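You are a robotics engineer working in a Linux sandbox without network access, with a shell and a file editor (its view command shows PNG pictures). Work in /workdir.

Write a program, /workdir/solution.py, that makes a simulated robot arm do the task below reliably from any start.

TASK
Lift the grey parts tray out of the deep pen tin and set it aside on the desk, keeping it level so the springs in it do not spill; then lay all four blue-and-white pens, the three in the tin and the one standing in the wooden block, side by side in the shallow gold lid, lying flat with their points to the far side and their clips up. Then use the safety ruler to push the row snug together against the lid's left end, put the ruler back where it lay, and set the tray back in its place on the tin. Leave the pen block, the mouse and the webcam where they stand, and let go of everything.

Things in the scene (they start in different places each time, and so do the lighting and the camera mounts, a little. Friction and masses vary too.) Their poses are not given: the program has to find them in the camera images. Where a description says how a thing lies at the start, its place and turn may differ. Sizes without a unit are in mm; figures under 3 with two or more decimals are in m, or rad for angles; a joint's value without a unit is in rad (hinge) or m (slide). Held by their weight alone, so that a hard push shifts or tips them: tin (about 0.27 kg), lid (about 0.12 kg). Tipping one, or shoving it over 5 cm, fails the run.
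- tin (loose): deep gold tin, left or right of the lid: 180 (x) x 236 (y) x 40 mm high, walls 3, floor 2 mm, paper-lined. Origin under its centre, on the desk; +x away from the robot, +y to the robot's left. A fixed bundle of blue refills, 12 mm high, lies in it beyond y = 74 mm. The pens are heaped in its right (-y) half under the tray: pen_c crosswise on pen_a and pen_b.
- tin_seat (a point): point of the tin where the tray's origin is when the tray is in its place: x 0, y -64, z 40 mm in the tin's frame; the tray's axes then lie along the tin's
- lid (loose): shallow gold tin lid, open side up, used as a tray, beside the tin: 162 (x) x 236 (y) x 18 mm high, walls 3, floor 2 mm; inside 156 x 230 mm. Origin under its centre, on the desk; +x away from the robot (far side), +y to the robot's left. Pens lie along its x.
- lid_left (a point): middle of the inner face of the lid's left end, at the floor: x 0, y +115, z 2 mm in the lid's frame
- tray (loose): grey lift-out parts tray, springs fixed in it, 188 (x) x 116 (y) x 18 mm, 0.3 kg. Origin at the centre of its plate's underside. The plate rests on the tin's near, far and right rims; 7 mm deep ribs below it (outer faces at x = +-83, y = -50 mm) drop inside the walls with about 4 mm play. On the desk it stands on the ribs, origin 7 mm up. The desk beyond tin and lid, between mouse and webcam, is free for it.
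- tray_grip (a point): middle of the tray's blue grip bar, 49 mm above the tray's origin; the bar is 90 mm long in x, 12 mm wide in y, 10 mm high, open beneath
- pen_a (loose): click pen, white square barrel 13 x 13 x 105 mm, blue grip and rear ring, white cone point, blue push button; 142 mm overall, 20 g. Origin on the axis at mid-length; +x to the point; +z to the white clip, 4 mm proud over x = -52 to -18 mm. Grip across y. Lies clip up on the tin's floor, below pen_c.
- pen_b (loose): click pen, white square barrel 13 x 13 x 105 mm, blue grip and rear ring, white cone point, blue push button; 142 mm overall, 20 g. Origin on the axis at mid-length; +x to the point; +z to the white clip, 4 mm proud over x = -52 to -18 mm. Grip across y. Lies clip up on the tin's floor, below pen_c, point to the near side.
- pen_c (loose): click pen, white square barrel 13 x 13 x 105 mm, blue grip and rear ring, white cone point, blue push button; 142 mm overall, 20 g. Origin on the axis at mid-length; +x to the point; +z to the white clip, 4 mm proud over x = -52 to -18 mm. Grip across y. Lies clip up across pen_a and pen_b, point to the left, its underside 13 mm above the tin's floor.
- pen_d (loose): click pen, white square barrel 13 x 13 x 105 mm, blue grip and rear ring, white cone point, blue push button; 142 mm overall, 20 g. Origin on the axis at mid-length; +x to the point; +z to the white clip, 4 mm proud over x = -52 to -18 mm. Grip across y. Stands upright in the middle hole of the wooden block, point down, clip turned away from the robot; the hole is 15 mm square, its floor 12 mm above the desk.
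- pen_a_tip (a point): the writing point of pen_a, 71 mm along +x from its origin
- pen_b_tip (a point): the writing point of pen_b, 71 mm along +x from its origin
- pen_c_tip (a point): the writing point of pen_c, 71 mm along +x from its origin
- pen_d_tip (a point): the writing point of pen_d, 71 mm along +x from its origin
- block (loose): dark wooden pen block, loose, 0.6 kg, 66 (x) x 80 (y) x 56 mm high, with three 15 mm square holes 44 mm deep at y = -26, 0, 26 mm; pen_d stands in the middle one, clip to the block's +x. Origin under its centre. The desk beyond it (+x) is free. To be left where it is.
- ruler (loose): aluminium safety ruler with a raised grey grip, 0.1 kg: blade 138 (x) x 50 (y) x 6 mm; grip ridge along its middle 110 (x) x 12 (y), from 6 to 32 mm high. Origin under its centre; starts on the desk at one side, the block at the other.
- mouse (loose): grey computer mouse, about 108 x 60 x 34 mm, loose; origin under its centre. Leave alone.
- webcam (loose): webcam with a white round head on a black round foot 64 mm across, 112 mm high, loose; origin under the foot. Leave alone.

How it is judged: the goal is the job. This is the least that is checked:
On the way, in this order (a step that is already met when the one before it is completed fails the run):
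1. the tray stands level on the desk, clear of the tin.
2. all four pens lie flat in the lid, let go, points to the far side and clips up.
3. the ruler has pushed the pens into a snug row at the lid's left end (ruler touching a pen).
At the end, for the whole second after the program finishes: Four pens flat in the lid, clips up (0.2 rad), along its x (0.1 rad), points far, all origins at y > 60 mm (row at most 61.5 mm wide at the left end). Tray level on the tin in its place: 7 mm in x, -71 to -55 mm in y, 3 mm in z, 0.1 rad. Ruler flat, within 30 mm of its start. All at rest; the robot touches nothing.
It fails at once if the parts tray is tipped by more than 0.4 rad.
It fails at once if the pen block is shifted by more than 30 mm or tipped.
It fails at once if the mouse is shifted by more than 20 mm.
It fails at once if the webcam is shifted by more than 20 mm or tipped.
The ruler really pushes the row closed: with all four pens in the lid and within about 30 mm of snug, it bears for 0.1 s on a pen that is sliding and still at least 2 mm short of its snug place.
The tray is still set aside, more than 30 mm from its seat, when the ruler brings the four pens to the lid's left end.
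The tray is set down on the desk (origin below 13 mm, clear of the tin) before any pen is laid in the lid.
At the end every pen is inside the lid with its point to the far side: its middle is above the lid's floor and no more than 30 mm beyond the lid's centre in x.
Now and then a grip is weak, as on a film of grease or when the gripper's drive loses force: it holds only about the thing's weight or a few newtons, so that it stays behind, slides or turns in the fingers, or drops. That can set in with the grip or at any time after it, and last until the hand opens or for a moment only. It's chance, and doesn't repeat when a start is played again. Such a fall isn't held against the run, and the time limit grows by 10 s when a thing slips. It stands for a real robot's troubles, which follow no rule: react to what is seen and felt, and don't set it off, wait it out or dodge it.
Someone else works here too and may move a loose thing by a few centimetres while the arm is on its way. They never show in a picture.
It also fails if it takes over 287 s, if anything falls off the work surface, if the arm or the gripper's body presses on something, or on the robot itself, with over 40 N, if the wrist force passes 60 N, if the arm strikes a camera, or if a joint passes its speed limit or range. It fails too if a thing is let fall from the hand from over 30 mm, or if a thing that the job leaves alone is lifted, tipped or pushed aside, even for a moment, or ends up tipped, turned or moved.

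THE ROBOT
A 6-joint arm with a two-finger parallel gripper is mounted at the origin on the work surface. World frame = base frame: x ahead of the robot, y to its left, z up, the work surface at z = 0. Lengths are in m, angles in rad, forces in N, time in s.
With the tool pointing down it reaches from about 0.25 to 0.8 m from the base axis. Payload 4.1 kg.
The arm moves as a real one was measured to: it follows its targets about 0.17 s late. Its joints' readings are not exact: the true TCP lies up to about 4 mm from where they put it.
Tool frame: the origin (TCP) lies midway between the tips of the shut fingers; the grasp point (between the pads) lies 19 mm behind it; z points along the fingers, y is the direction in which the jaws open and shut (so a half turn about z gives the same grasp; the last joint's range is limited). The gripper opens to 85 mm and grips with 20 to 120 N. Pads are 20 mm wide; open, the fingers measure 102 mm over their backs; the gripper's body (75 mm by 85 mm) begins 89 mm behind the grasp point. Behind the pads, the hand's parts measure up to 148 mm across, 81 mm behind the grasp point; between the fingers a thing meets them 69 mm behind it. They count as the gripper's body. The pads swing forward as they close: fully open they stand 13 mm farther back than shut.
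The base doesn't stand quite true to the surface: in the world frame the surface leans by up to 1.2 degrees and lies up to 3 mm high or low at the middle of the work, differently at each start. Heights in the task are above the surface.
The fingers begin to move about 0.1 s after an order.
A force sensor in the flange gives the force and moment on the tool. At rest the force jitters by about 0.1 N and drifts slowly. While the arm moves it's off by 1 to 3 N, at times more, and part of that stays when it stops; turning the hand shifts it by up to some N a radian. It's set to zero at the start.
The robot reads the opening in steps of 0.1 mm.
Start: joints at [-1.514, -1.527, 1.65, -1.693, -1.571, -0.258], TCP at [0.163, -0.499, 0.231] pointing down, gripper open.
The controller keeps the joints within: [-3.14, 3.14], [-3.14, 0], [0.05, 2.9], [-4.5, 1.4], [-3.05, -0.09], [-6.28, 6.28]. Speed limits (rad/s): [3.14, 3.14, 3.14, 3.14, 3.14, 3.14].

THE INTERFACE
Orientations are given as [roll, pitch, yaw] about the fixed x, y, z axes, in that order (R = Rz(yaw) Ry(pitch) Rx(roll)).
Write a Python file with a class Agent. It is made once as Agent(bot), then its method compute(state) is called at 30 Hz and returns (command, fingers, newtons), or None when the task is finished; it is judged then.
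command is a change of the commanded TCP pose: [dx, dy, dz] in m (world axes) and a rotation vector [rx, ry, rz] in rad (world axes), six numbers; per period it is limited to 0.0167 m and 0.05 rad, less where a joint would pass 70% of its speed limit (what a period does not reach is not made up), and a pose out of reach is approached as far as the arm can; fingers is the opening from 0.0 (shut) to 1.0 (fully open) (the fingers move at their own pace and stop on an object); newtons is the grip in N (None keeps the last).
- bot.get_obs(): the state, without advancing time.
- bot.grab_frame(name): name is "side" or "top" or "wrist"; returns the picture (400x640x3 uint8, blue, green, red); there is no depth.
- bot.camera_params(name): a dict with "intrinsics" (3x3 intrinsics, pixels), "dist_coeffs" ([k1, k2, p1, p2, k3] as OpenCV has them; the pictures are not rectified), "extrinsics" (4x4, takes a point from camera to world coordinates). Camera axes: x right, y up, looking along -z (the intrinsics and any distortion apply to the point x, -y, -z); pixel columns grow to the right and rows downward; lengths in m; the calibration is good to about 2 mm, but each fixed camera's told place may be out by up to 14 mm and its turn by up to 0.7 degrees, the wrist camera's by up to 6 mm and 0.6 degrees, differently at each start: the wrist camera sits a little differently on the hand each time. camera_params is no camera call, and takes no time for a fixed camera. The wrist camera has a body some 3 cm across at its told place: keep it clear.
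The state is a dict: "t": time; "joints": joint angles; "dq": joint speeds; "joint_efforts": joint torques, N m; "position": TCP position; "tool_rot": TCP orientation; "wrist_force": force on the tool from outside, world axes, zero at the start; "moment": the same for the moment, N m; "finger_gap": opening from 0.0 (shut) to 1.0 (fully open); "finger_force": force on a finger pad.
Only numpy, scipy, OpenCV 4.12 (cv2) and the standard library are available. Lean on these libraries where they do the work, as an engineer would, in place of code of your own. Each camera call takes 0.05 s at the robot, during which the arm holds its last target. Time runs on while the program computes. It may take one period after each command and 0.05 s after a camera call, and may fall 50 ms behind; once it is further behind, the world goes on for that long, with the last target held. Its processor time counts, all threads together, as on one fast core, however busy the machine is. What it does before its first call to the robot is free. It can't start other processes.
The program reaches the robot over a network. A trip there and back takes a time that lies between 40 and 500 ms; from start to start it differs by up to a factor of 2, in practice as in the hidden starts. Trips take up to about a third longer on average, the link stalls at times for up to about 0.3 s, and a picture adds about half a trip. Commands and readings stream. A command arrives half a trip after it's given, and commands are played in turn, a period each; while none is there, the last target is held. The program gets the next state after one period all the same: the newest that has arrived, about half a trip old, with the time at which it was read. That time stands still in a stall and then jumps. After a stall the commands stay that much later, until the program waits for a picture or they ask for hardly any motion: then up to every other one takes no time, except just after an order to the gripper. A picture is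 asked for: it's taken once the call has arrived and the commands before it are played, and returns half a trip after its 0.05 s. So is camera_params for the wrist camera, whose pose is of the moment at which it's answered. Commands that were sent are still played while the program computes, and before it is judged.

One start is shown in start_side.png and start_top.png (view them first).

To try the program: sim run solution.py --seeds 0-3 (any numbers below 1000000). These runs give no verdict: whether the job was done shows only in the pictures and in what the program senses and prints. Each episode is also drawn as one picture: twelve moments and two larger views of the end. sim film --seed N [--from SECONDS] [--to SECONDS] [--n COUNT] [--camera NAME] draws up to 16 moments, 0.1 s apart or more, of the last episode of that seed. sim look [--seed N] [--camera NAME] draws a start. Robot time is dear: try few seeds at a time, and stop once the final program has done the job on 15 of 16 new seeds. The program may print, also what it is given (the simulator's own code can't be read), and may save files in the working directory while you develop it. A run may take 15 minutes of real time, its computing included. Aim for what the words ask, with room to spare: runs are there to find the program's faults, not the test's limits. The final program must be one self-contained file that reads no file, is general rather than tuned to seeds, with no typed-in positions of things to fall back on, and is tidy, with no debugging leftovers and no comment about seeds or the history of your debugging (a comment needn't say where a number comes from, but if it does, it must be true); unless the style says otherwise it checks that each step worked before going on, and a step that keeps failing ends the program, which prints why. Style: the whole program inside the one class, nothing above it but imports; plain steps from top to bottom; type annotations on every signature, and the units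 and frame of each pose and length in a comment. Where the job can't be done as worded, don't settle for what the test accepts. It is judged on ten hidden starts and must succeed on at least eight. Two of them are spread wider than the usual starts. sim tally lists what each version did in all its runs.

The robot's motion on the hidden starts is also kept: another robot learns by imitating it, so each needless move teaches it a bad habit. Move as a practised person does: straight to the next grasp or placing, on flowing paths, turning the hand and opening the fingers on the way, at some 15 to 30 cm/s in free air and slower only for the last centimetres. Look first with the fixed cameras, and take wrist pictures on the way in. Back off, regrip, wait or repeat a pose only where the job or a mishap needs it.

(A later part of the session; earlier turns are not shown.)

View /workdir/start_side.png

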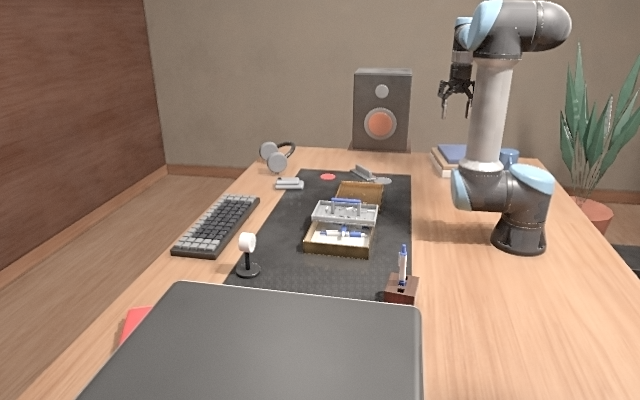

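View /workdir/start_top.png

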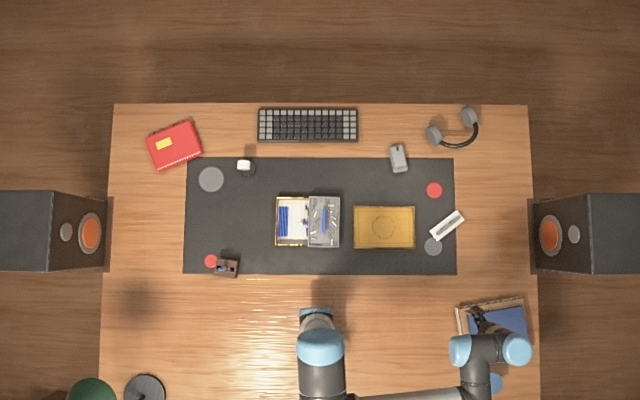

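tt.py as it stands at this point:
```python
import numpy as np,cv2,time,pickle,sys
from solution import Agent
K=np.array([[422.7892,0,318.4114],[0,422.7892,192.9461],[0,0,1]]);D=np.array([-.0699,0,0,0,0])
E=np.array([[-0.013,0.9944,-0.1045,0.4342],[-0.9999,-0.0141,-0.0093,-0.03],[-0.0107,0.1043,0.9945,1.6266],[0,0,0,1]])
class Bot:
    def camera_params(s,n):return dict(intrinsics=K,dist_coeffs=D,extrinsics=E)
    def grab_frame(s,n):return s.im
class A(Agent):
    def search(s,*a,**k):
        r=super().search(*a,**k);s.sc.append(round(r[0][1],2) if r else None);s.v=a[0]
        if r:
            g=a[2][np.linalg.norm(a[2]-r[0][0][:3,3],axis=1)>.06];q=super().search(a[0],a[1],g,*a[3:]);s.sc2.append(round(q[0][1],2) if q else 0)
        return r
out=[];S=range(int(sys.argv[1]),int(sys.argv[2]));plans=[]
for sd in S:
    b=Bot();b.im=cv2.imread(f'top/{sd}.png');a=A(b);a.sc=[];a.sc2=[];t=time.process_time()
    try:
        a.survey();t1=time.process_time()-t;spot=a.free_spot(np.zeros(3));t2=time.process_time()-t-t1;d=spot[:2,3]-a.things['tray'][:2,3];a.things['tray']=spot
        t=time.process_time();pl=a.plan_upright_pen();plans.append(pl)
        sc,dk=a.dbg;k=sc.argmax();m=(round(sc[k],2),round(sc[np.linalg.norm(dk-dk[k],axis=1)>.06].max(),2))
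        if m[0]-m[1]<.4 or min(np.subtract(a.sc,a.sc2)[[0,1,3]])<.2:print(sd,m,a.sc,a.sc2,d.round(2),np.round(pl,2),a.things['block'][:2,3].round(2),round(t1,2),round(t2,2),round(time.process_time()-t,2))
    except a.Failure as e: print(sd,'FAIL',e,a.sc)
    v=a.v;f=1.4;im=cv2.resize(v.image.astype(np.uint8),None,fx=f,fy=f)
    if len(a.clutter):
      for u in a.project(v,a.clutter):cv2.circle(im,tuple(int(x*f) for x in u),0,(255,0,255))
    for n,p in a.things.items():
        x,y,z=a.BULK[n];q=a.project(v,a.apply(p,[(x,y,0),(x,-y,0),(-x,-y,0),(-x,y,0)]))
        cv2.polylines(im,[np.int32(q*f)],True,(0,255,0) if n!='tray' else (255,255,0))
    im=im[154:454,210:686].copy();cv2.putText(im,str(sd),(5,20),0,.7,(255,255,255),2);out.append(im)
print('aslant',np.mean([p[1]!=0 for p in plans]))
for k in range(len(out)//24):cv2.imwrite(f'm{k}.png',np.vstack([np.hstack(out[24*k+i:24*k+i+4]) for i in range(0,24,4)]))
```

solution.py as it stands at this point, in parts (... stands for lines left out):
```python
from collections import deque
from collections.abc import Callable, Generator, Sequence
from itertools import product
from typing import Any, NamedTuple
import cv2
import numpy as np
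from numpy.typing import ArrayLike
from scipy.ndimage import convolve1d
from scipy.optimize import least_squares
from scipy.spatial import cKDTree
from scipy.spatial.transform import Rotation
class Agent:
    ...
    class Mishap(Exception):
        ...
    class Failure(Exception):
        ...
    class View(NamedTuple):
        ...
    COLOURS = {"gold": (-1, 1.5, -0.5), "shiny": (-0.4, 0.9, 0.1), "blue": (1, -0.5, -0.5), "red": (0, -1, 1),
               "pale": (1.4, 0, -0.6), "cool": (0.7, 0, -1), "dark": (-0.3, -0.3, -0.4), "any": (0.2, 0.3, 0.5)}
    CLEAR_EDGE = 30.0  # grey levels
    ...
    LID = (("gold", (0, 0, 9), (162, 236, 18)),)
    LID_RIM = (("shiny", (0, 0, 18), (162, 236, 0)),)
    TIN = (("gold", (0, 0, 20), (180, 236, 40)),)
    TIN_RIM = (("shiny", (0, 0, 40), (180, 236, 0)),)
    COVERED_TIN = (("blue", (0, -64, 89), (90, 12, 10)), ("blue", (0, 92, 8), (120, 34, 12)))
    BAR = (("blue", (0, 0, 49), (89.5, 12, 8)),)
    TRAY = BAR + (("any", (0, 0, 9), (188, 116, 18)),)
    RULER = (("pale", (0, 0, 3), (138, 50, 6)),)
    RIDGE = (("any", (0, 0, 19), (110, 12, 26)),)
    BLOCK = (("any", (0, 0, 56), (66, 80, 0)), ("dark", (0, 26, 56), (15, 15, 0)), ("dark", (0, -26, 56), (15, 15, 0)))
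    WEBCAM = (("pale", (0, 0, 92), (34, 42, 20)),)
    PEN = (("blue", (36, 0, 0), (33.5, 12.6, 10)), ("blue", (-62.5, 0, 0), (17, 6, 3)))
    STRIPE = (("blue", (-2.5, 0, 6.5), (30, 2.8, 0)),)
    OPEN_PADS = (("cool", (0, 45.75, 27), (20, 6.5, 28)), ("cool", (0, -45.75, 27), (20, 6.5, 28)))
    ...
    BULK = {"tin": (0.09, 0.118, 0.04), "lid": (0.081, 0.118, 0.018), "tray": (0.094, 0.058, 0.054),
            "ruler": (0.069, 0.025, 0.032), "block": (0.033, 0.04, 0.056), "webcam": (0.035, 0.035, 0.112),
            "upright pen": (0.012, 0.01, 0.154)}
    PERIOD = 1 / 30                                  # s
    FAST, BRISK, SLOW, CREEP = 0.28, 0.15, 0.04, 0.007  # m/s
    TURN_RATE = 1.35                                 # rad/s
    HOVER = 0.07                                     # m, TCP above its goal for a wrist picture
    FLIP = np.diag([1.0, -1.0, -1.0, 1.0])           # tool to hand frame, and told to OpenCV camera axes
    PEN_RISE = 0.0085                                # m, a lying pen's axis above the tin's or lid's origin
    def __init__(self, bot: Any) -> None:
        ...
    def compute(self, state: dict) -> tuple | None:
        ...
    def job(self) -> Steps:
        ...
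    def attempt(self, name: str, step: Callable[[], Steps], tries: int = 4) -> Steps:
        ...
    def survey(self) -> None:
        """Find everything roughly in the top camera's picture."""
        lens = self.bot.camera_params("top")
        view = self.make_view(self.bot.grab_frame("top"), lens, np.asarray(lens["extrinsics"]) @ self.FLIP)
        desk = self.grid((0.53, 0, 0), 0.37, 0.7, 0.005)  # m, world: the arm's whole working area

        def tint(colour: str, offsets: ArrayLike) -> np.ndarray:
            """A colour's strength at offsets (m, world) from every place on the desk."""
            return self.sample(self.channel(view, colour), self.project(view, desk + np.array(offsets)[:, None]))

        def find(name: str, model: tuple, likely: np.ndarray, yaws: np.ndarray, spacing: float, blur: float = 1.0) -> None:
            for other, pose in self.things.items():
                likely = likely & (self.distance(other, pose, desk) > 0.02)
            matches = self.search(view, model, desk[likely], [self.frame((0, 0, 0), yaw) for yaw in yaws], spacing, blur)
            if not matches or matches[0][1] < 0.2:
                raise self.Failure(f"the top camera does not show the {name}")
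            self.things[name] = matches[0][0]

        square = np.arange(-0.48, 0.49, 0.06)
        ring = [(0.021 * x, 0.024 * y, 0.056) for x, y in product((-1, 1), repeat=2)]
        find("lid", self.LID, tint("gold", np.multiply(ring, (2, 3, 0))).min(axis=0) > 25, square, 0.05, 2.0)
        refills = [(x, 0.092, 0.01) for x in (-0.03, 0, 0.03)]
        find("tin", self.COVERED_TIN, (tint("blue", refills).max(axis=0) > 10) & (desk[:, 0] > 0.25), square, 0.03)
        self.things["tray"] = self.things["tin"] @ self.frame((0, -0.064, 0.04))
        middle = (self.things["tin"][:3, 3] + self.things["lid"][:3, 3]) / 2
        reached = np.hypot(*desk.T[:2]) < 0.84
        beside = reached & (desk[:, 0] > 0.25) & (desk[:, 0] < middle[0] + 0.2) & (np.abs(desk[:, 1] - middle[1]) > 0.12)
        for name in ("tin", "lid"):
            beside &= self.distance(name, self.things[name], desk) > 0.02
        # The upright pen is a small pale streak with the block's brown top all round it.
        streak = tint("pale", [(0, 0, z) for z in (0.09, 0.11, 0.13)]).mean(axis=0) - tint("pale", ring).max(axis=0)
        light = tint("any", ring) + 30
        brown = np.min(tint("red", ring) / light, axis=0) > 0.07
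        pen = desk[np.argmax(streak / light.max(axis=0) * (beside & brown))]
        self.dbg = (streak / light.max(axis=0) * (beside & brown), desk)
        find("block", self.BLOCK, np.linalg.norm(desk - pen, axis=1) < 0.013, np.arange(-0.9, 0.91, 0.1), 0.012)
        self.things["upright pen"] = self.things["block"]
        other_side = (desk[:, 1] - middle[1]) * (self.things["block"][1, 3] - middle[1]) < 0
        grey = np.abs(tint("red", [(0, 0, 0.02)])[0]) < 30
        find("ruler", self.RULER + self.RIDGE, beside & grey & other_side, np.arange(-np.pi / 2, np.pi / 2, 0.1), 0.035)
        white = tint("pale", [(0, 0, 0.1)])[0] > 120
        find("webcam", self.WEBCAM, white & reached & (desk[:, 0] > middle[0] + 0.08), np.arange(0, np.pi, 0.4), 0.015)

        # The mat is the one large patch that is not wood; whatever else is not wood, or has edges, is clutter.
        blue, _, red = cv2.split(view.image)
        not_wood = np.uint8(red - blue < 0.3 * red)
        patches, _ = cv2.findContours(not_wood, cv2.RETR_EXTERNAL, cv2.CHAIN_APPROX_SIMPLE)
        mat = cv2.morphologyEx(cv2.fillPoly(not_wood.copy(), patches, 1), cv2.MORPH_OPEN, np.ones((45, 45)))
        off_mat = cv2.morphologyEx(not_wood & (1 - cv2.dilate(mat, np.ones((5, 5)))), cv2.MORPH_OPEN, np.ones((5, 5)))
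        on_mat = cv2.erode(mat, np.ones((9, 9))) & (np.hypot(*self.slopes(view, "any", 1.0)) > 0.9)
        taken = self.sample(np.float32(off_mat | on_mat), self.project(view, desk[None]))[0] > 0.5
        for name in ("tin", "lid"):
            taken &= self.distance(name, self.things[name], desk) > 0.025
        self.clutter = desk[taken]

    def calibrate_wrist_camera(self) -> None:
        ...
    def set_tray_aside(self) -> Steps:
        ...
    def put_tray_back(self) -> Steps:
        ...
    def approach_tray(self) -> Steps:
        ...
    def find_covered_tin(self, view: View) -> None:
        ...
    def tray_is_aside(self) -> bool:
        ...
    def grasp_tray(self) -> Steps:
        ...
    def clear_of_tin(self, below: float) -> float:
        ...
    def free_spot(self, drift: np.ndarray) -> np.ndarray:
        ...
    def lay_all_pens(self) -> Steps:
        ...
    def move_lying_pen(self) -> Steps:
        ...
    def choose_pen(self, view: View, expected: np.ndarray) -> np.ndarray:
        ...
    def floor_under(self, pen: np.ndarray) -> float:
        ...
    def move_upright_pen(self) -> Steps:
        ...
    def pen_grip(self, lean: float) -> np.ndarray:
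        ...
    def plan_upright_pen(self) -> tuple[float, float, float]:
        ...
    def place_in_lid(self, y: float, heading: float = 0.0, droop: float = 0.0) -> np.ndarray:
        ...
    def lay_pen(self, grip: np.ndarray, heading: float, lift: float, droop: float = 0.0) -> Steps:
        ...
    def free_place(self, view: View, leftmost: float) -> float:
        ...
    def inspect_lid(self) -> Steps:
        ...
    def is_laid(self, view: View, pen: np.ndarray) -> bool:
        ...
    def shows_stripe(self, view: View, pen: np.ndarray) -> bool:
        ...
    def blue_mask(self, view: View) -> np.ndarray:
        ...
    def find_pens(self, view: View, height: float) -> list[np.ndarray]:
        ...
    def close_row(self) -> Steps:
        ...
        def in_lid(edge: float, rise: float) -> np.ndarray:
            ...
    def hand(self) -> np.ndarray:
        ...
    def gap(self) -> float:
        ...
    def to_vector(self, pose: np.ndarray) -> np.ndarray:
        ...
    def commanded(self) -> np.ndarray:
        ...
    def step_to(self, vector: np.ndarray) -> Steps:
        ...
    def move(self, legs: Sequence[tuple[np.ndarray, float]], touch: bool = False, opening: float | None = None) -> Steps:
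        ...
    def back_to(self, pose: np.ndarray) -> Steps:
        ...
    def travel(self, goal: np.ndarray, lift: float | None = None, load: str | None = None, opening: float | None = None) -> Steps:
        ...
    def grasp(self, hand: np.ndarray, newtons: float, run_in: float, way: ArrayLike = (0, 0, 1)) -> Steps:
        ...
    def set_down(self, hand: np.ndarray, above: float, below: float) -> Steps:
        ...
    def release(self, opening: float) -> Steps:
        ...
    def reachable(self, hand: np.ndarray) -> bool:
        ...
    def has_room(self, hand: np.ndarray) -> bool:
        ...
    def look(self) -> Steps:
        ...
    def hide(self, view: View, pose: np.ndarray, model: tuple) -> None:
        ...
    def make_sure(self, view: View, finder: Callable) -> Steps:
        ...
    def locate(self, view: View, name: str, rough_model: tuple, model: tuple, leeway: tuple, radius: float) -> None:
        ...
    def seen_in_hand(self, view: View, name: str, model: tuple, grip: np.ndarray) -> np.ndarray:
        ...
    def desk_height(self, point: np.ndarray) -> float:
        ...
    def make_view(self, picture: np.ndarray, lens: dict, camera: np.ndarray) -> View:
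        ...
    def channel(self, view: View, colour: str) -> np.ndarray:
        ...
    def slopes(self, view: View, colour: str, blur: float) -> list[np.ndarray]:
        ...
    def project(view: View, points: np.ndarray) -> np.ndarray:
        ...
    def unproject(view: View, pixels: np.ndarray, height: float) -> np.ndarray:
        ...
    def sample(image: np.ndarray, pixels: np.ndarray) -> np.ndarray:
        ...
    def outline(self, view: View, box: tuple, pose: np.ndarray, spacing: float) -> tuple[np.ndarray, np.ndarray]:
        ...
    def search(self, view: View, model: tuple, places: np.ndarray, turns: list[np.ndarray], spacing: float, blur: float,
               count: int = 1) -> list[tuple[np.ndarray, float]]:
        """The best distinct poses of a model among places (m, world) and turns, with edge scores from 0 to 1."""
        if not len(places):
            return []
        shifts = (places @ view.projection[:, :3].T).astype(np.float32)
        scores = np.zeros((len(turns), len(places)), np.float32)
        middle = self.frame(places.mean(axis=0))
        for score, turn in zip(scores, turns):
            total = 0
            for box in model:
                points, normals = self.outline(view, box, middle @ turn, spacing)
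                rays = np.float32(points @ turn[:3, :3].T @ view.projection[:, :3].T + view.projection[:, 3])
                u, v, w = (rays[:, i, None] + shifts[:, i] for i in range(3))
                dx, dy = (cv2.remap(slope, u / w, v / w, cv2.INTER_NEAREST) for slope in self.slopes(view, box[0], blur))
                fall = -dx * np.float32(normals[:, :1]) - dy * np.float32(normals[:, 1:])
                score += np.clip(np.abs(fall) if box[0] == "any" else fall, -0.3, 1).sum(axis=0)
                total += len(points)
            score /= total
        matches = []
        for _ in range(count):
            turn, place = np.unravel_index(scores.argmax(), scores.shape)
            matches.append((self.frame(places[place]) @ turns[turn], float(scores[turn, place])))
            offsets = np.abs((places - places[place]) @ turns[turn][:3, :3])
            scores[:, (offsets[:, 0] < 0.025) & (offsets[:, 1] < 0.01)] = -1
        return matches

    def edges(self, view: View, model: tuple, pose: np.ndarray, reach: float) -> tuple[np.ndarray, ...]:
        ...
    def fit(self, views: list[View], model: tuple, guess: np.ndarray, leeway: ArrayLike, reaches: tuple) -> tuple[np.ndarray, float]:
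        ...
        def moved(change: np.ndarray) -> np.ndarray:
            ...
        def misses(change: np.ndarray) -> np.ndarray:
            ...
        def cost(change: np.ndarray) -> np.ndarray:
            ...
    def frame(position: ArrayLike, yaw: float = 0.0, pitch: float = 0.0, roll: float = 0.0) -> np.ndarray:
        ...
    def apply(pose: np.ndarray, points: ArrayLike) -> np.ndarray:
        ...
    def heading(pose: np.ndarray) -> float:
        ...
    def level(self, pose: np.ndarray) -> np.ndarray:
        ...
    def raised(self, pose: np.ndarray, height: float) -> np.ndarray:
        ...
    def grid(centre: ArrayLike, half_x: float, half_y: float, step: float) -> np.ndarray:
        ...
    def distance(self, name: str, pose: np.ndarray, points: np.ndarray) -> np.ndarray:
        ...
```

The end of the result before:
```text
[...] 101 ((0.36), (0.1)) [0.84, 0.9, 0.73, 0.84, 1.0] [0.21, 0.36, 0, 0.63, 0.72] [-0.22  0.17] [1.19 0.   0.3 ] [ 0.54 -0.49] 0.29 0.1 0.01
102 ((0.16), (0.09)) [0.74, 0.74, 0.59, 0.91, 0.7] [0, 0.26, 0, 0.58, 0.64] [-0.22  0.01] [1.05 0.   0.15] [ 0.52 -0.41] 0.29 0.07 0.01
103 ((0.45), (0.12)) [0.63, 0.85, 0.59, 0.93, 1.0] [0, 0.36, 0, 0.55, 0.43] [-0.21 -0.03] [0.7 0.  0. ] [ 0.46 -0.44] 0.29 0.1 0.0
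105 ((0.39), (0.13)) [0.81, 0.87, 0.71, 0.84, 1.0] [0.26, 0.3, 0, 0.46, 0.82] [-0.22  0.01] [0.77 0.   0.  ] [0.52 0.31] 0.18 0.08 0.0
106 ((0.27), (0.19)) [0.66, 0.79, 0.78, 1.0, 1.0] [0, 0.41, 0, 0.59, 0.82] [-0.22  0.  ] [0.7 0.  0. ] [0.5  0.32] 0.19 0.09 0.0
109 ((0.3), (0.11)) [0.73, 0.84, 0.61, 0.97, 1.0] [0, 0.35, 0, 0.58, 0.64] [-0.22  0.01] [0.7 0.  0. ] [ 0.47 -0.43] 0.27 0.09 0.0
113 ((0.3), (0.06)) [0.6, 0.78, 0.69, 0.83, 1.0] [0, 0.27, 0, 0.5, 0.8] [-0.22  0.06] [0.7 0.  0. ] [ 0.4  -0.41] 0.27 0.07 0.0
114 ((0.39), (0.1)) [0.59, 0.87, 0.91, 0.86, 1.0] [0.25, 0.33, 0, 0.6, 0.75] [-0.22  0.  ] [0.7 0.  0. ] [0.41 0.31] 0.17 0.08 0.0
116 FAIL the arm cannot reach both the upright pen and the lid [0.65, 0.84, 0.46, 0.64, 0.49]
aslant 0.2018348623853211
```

```bash
cd /workdir; for s in $(seq 120 199); do f=$(sim look --seed $s --camera top | awk '{print $2}'); mv $f top/$s.png; done
cat > tb.py <<'E'
import numpy as np,cv2,pickle
from itertools import product
from solution import Agent
exec(open('tt.py').read().split('class A')[0])
np.set_printoptions(precision=2,suppress=True,linewidth=170)
T=[];Fs=[];crops=[]
for sd in range(200):
    b=Bot();b.im=cv2.imread(f'top/{sd}.png');a=Agent(b)
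    try:a.survey()
    except a.Failure:pass
    v=a.make_view(b.im,b.camera_params(0),E@a.FLIP);desk=a.grid((.53,0,0),.37,.7,.005)
    tint=lambda c,o:a.sample(a.channel(v,c),a.project(v,desk+np.array(o)[:,None]))
    mid=(a.things['tin'][:3,3]+a.things['lid'][:3,3])/2
    ok=(np.hypot(*desk.T[:2])<.84)&(desk[:,0]>.25)&(desk[:,0]<mid[0]+.2)&(abs(desk[:,1]-mid[1])>.12)
    for n in('tin','lid'):ok&=a.distance(n,a.things[n],desk)>.02
    ring=[(0.021*x,0.024*y,.056) for x,y in product((-1,1),repeat=2)]
    L=tint('any',ring);wood=np.percentile(tint('any',[(0,0,0)]),70)
    red=(tint('red',ring)/(L+30))
    axis=[(0,0,z) for z in(.07,.09,.11,.13,.15)]
    cool=tint('cool',axis).mean(0)-tint('cool',ring).mean(0)
    streak=(tint('any',axis).max(0)-L.mean(0))/(L.mean(0)+30)
    blue=tint('blue',axis).mean(0)-tint('blue',ring).mean(0)
    hole=np.minimum(tint('any',[(x,y,.056) for x in(-.008,0,.008) for y in(-.025,.025)]).min(0),255)/L.mean(0)
    F=np.stack([red.min(0),red.max(0),L.max(0)/wood,L.max(0)/L.min(0),streak,blue/(L.mean(0)+30),hole],1)
    g=ok&(F[:,0]>.08)&(F[:,2]<1.0)&(F[:,1]<.45)&(F[:,5]>.06)&(F[:,4]>.1)
    tr=[a.frame((0,0,0),y) for y in np.arange(-.9,.91,.1)]
    m=a.search(v,a.BLOCK,desk[g],tr,.015,1.)[0];p=m[0][:3,3];k=np.linalg.norm(desk-p,axis=1)
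    m2=a.search(v,a.BLOCK,desk[g&(k>.06)],tr,.015,1.)
    if m2 and m[1]-m2[0][1]<.3:print(sd,round(m[1],2),p[:2],F[k.argmin()],'|',round(m2[0][1],2),m2[0][0][:2,3],F[np.linalg.norm(desk-m2[0][0][:3,3],axis=1).argmin()])
    T.append(np.r_[F[k.argmin()],m[1],p[0]-mid[0],abs(p[1]-mid[1]),a.heading(m[0]),(g&(k<.015)).sum()]);u=a.project(v,p+(0,0,.056)).astype(int);crops.append(cv2.resize(v.image[u[1]-20:u[1]+20,u[0]-20:u[0]+20].astype(np.uint8),None,fx=2,fy=2))
print(np.percentile(T,[0,2,50,98,100],axis=0))
cv2.imwrite('m.png',np.vstack([np.hstack(crops[i:i+20]) for i in range(0,200,20)]))
E
OMP_NUM_THREADS=1 python3 tb.py
```

View /workdir/m.png

```text
0 0.56 [0.46 0.41] [0.1  0.17 0.86 1.62 0.27 0.08 0.52] | 0.53 [0.45 0.47] [0.15 0.18 0.84 1.31 0.13 0.14 0.32]
2 0.62 [0.57 0.36] [0.1  0.2  0.66 1.52 0.17 0.09 0.81] | 0.51 [0.6  0.43] [0.1  0.2  0.89 1.9  0.29 0.09 0.4 ]
3 0.58 [ 0.57 -0.46] [0.13 0.23 0.75 1.25 0.75 0.14 0.46] | 0.33 [ 0.61 -0.51] [0.16 0.45 0.93 1.54 0.24 0.07 0.79]
7 0.48 [0.51 0.38] [0.18 0.23 0.77 1.07 0.11 0.23 0.3 ] | 0.26 [ 0.61 -0.51] [0.15 0.38 0.72 1.23 0.43 0.06 0.97]
13 0.47 [ 0.42 -0.5 ] [0.2  0.24 0.65 1.04 0.62 0.16 0.49] | 0.25 [ 0.65 -0.49] [0.13 0.44 0.77 1.46 0.31 0.06 0.86]
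15 0.5 [ 0.36 -0.39] [0.15 0.22 0.77 1.22 0.15 0.2  0.43] | 0.3 [ 0.45 -0.  ] [0.09 0.22 0.68 1.33 0.11 0.08 1.06]
18 0.71 [0.45 0.39] [0.2  0.24 0.76 1.07 0.46 0.28 0.42] | 0.56 [0.78 0.27] [0.1  0.23 0.76 2.21 0.18 0.15 0.61]
19 0.38 [0.39 0.48] [0.16 0.22 0.59 1.42 0.22 0.08 0.81] | 0.21 [0.33 0.49] [0.17 0.28 0.87 1.77 0.14 0.07 0.73]
21 0.61 [ 0.38 -0.41] [0.19 0.21 0.6  1.31 0.4  0.15 0.47] | 0.39 [ 0.33 -0.47] [0.17 0.27 0.57 1.33 0.27 0.09 0.73]
22 0.68 [ 0.39 -0.46] [0.16 0.19 0.67 1.27 0.56 0.19 0.37] | 0.4 [ 0.34 -0.5 ] [0.13 0.23 0.57 1.35 0.31 0.07 0.73]
24 0.44 [0.52 0.29] [0.12 0.18 0.75 1.2  0.38 0.1  0.17] | 0.25 [ 0.6 -0.5] [0.18 0.43 0.65 1.49 0.39 0.07 0.92]
25 0.59 [0.38 0.38] [0.21 0.24 0.69 1.15 0.74 0.2  0.47] | 0.31 [0.47 0.13] [0.08 0.21 0.63 1.44 0.13 0.07 1.15]
31 0.27 [ 0.6  -0.46] [0.15 0.43 0.66 1.37 0.12 0.1  0.89] | 0.26 [ 0.48 -0.36] [0.14 0.22 0.48 1.3  0.64 0.09 0.71]
33 0.72 [0.45 0.45] [0.17 0.21 0.83 1.05 0.1  0.16 0.39] | 0.55 [0.45 0.37] [0.09 0.23 0.74 2.42 0.28 0.08 0.54]
34 0.46 [0.52 0.39] [0.15 0.2  0.69 1.13 0.56 0.16 0.55] | 0.32 [ 0.32 -0.47] [0.08 0.28 1.   1.84 0.14 0.08 0.76]
35 0.58 [0.39 0.48] [0.23 0.26 0.69 1.08 0.66 0.21 0.59] | 0.3 [ 0.33 -0.5 ] [0.08 0.26 0.92 1.71 0.14 0.07 0.76]
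39 0.52 [ 0.49 -0.39] [0.19 0.22 0.7  1.28 0.17 0.08 0.4 ] | 0.41 [ 0.47 -0.33] [0.14 0.21 0.62 1.37 0.15 0.07 0.77]
45 0.6 [ 0.38 -0.47] [0.15 0.28 0.79 3.12 0.14 0.13 0.54] | 0.31 [ 0.33 -0.51] [0.23 0.28 0.99 1.66 0.12 0.07 0.59]
49 0.54 [ 0.42 -0.5 ] [0.22 0.25 0.59 1.17 0.74 0.18 0.52] | 0.28 [0.33 0.46] [0.08 0.28 1.   1.63 0.2  0.07 0.73]
51 0.53 [ 0.32 -0.31] [0.2  0.24 0.7  1.23 0.94 0.26 0.36] | 0.29 [ 0.62 -0.48] [0.12 0.42 0.8  1.6  0.36 0.07 0.86]
52 0.43 [0.73 0.28] [0.08 0.22 0.96 2.08 0.13 0.08 0.74] | 0.43 [0.8  0.23] [0.09 0.32 0.98 1.65 0.1  0.08 0.92]
Traceback (most recent call last):
  File "/workdir/tb.py", line 27, in <module>
    m=a.search(v,a.BLOCK,desk[g],tr,.015,1.)[0];p=m[0][:3,3];k=np.linalg.norm(desk-p,axis=1)
      ~~~~~~~~~~~~~~~~~~~~~~~~~~~~~~~~~~~~~~^^^
IndexError: list index out of range
```

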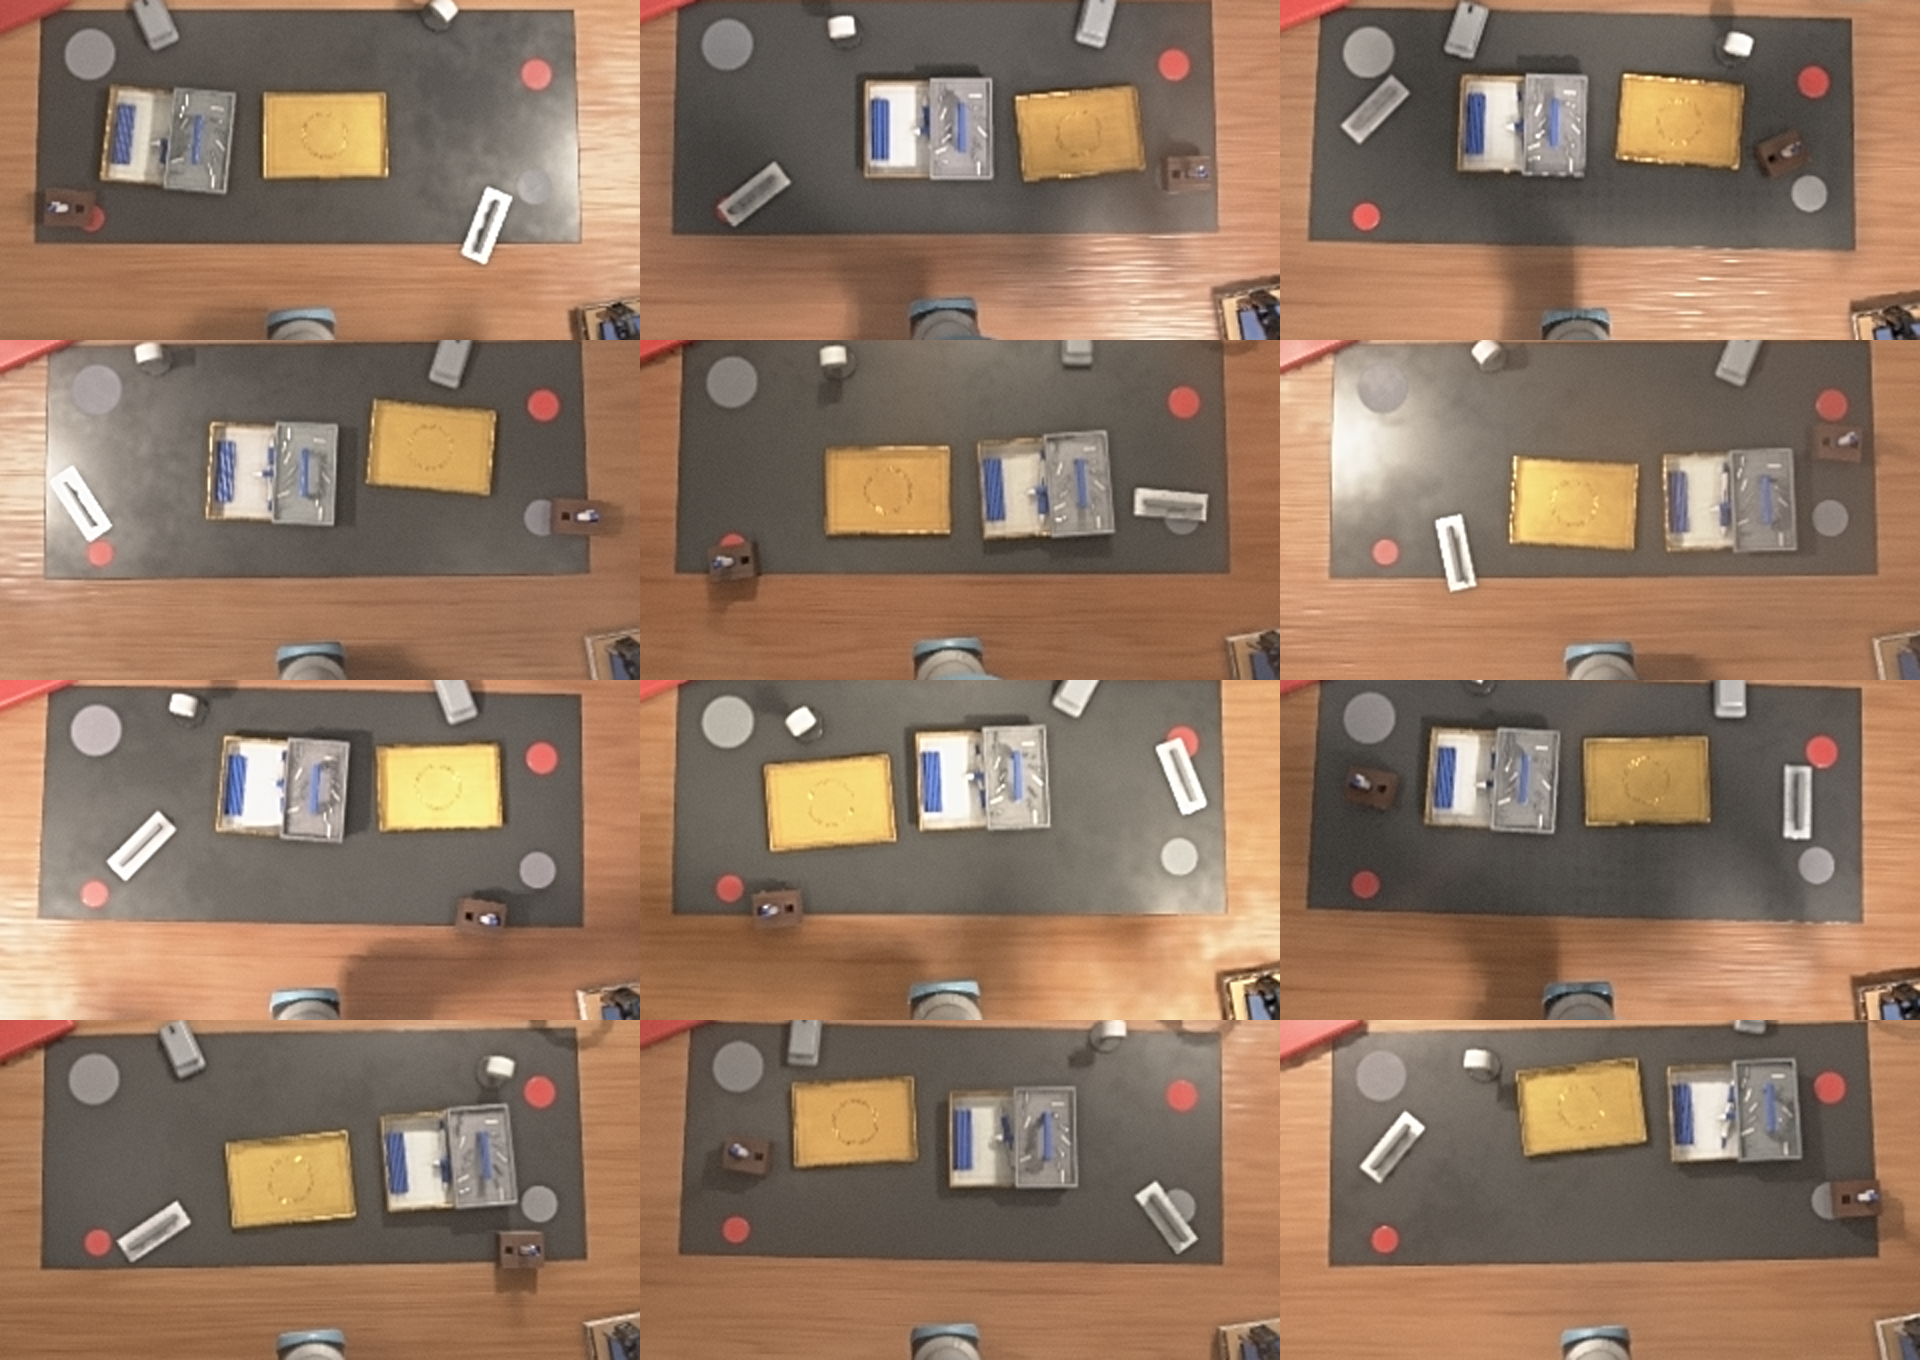

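```bash
cd /workdir; python3 - <<'E'
s=open('solution.py').read()
def rep(a,b,n=1):
    global s
    assert s.count(a)>=1,a
    s=s.replace(a,b)
i=s.index('        # The upright pen is a small');j=s.index('        self.things["upright pen"] = self.things["block"]')
s=s[:i]+'''        # The block's outline can be faint, so its colours count too: dark brown, with the blue pen in the middle.
        light = tint("any", ring) + 30
        redness = tint("red", ring) / light
        blueness = (tint("blue", [(0, 0, 0.07), (0, 0, 0.11), (0, 0, 0.15)]).mean(axis=0) - tint("blue", ring).mean(axis=0))
        likeness = (3 * np.minimum(blueness / light.mean(axis=0), 0.25) + 4 * np.minimum(redness.min(axis=0), 0.16)
                    - 3 * np.maximum(redness.max(axis=0) - 0.3, 0) - np.maximum(light.max(axis=0) / np.percentile(light, 70) - 0.85, 0))
        find("block", self.BLOCK, beside & (likeness > 0.5), np.arange(-0.9, 0.91, 0.1), 0.015, bias=likeness)
'''+s[j:]
rep('spacing: float, blur: float = 1.0) -> None:','spacing: float, blur: float = 1.0,\n                 bias: np.ndarray = np.zeros(len(desk))) -> None:')
rep('for yaw in yaws], spacing, blur)','for yaw in yaws], spacing, blur,\n                                  bias=bias[likely])')
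rep('count: int = 1) ->','count: int = 1, bias: ArrayLike = 0.0) ->')
rep('            score /= total\n','            score[:] = score / total + bias\n')
rep('with edge scores from 0 to 1.','with their edge scores (0 to 1) plus bias.')
open('solution.py','w').write(s)
s=open('tt.py').read()
rep("sc,dk=a.dbg;k=sc.argmax();m=(round(sc[k],2),round(sc[np.linalg.norm(dk-dk[k],axis=1)>.06].max(),2))\n        if m[0]-m[1]<.4 or min(np.subtract(a.sc,a.sc2)[[0,1,3]])<.2:print(sd,m,","if (np.subtract(a.sc,a.sc2)<[.2,.2,.45,.2,.05]).any():print(sd,")
rep("g=a[2][np.linalg.norm(a[2]-r[0][0][:3,3],axis=1)>.06];q=super().search(a[0],a[1],g,*a[3:])","m=np.linalg.norm(a[2]-r[0][0][:3,3],axis=1)>.06;q=super().search(a[0],a[1],a[2][m],*a[3:],bias=k['bias'][m])")
rep("    v=a.v;f=1.4","    v=a.v\n    for n in ('block','ruler'):\n        u=a.project(v,a.things.get(n,np.eye(4))[:3,3]+(0,0,.04)).astype(int);crops.setdefault(n,[]).append(cv2.resize(cv2.getRectSubPix(v.image,(44,44),tuple(map(float,u))).astype(np.uint8),None,fx=1.8,fy=1.8))\n    f=1.4")
rep("out=[];","out=[];crops={};")
s+="cv2.imwrite('m.png',np.vstack([np.hstack(c[i:i+20]) for c in crops.values() for i in range(0,len(c),20)]))\n"
open('tt.py','w').write(s)
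E
OMP_NUM_THREADS=1 python3 tt.py 0 200 | sed 's/np.float32//g'
```

View /workdir/m.png

```text
2 [0.8, 0.79, 1.77, 0.9, 0.99] [0.31, 0.3, 1.39, 0.61, 0.69] [0.21 0.02] [0.7 0.  0. ] [0.58 0.36] 0.26 0.1 0.0
3 [0.6, 0.77, 1.52, 0.98, 1.0] [0, 0.29, 1.09, 0.54, 0.79] [0.2 0. ] [1.12 0.85 0.  ] [ 0.57 -0.46] 0.26 0.1 0.0
8 [0.72, 0.78, 1.79, 0.9, 1.0] [0.08, 0.24, 1.68, 0.54, 0.79] [0.22 0.06] [0.7  0.85 0.  ] [0.34 0.13] 0.24 0.09 0.0
14 [0.86, 0.82, 1.37, 0.88, 1.0] [0.29, 0.36, 1.04, 0.53, 0] [-0.22 -0.01] [1.05 0.85 0.  ] [0.58 0.45] 0.25 0.09 0.0
16 [0.85, 0.85, 1.57, 0.75, 1.0] [0, 0.33, 1.1, 0.59, 0.65] [-0.22  0.05] [0.7 0.  0. ] [ 0.44 -0.49] 0.26 0.1 0.0
19 [0.69, 0.72, 1.49, 0.99, 1.0] [0, 0.25, 1.21, 0.53, 0.6] [-0.22  0.01] [0.7 0.  0. ] [0.38 0.46] 0.45 0.1 0.0
20 [0.52, 0.82, 1.34, 0.92, 1.0] [0, 0.32, 0.99, 0.48, 0.79] [ 0.19 -0.13] [0.7 0.  0. ] [ 0.44 -0.45] 0.35 0.1 0.0
31 [0.56, 0.86, 1.08, 0.88, 1.0] [0, 0.34, 1.07, 0.63, 0.72] [-0.22  0.  ] [0.7 0.  0. ] [ 0.47 -0.36] 0.24 0.09 0.0
34 [0.51, 0.81, 1.52, 0.94, 0.89] [0, 0.29, 1.1, 0.46, 0.38] [-0.22  0.  ] [0.7 0.  0. ] [0.52 0.38] 0.26 0.1 0.0
38 [0.61, 0.8, 1.83, 0.89, 1.0] [0, 0.31, 1.41, 0.6, 0.51] [0.22 0.01] [0.7 0.  0. ] [0.46 0.36] 0.22 0.08 0.0
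39 [0.74, 0.77, 1.43, 0.85, 0.77] [0, 0.32, 1.09, 0.43, 0.57] [ 0.2  -0.01] [0.7 0.  0. ] [ 0.49 -0.38] 0.27 0.1 0.0
45 [0.59, 0.83, 1.78, 0.94, 1.0] [0.13, 0.25, 1.35, 0.6, 0.56] [-0.22 -0.  ] [0.77 0.   0.  ] [ 0.38 -0.48] 0.28 0.09 0.0
52 [0.69, 0.82, 1.43, 0.85, 0.63] [0.18, 0.33, 1.36, 0.5, 0.56] [-0.21  0.03] [0.7 0.  0. ] [ 0.38 -0.44] 0.23 0.09 0.0
53 [0.8, 0.78, 1.4, 0.89, 1.0] [0.26, 0.32, 1.03, 0.59, 0.6] [-0.21 -0.03] [0.7 0.  0. ] [ 0.45 -0.44] 0.25 0.09 0.0
60 [0.83, 0.75, 1.36, 0.95, 1.0] [0, 0.29, 1.09, 0.45, 0.78] [ 0.16 -0.13] [0.7 0.  0. ] [ 0.5  -0.39] 0.25 0.1 0.0
70 [0.75, 0.75, 1.57, 0.9, 1.0] [0, 0.27, 1.15, 0.53, 0.8] [0.21 0.13] [0.7 0.  0. ] [ 0.46 -0.36] 0.24 0.09 0.0
71 [0.62, 0.51, 1.4, 0.99, 0.98] [0, 0.2, 1.16, 0.48, 0.46] [0.22 0.18] [1.26 0.85 0.3 ] [ 0.57 -0.47] 0.27 0.08 0.01
77 [0.64, 0.76, 1.44, 0.85, 1.0] [0, 0.33, 0.99, 0.52, 0.51] [-0.21  0.08] [0.7 0.  0. ] [0.49 0.45] 0.22 0.09 0.0
79 [0.48, 0.79, 1.42, 0.89, 1.0] [0, 0.32, 1.12, 0.54, 0.81] [-0.21  0.03] [0.91 0.   0.  ] [0.54 0.4 ] 0.3 0.08 0.0
80 [0.66, 0.81, 1.65, 0.84, 1.0] [0.19, 0.35, 1.27, 0.63, 0.86] [-0.22  0.01] [1.19 0.85 0.15] [0.6  0.36] 0.25 0.1 0.01
82 [0.68, 0.85, 1.6, 0.79, 1.0] [0, 0.35, 1.21, 0.52, 0.81] [-0.22 -0.01] [0.91 0.   0.  ] [ 0.56 -0.41] 0.24 0.1 0.0
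86 [0.77, 0.67, 1.63, 0.96, 1.0] [0, 0.23, 1.42, 0.58, 0.72] [0.22 0.11] [0.7 0.  0. ] [ 0.47 -0.37] 0.2 0.08 0.0
88 [0.63, 0.85, 1.81, 0.66, 0.81] [0.18, 0.32, 1.25, 0.45, 0.79] [ 0.18 -0.14] [0.7 0.  0. ] [0.41 0.4 ] 0.21 0.09 0.0
95 [0.6, 0.84, 1.42, 1.0, 1.0] [0, 0.31, 1.32, 0.63, 0.8] [-0.22  0.01] [1.05 0.85 0.  ] [0.57 0.42] 0.3 0.09 0.0
97 [0.67, 0.83, 1.62, 0.87, 1.0] [0, 0.29, 1.27, 0.56, 0.75] [-0.22 -0.01] [1.12 0.85 0.15] [0.58 0.4 ] 0.23 0.09 0.01
98 [0.84, 0.67, 1.33, 0.96, 1.0] [0, 0.26, 1.08, 0.51, 0.86] [-0.22  0.01] [0.7 0.  0. ] [ 0.44 -0.4 ] 0.23 0.09 0.0
101 [0.84, 0.9, 1.79, 0.84, 1.0] [0.21, 0.36, 1.5, 0.63, 0.72] [-0.22  0.17] [1.19 0.   0.3 ] [ 0.54 -0.49] 0.34 0.1 0.02
102 [0.74, 0.74, 1.1, 0.51, 0.7] [0, 0.26, 1.05, 0.46, 0.58] [-0.22  0.01] [0.7 0.  0. ] [0.33 0.46] 0.2 0.08 0.0
109 [0.73, 0.84, 1.58, 0.97, 1.0] [0, 0.35, 1.15, 0.58, 0.64] [-0.22  0.01] [0.7 0.  0. ] [ 0.48 -0.43] 0.3 0.1 0.0
122 FAIL the top camera does not show the webcam [0.77, 0.79, 1.72, 0.95, None]
129 [0.66, 0.84, 1.49, 0.98, 1.0] [0, 0.36, 1.35, 0.65, 0.7] [-0.22 -0.01] [0.7 0.  0. ] [0.49 0.4 ] 0.26 0.1 0.0
139 [0.62, 0.87, 1.78, 0.8, 0.75] [0, 0.3, 1.13, 0.62, 0.54] [0.22 0.03] [0.91 0.   0.  ] [0.44 0.43] 0.24 0.07 0.0
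160 [0.64, 0.83, 1.53, 0.92, 0.44] [0.24, 0.39, 1.41, 0.49, 0.4] [-0.22  0.01] [0.7 0.  0. ] [0.55 0.45] 0.23 0.09 0.0
161 [0.58, 0.81, 1.68, 0.61, 1.0] [0, 0.34, 1.15, 0.57, 0.55] [ 0.2  -0.05] [0.7 0.  0. ] [0.41 0.45] 0.2 0.09 0.0
170 [0.65, 0.82, 1.49, 0.86, 0.95] [0, 0.3, 1.08, 0.6, 0.72] [-0.2  -0.04] [0.98 0.85 0.  ] [ 0.54 -0.44] 0.2 0.08 0.0
171 [0.47, 0.72, 1.28, 0.97, 1.0] [0, 0.27, 0.96, 0.61, 0] [-0.21  0.08] [0.7 0.  0. ] [ 0.4  -0.36] 0.3 0.07 0.0
172 [0.82, 0.87, 1.95, 0.97, 1.0] [0, 0.31, 1.77, 0.51, 0.78] [ 0.22 -0.04] [0.49 0.   0.  ] [ 0.39 -0.33] 0.19 0.09 0.0
173 [0.64, 0.77, 1.41, 0.9, 1.0] [0.18, 0.3, 1.17, 0.55, 0.81] [-0.22  0.  ] [0.7 0.  0. ] [ 0.55 -0.39] 0.22 0.09 0.0
183 [0.66, 0.68, 1.52, 0.52, 1.0] [0.16, 0.35, 1.51, 0.45, 0.75] [ 0.21 -0.04] [0.49 0.   0.  ] [ 0.33 -0.12] 0.21 0.1 0.0
aslant 0.19095477386934673
```

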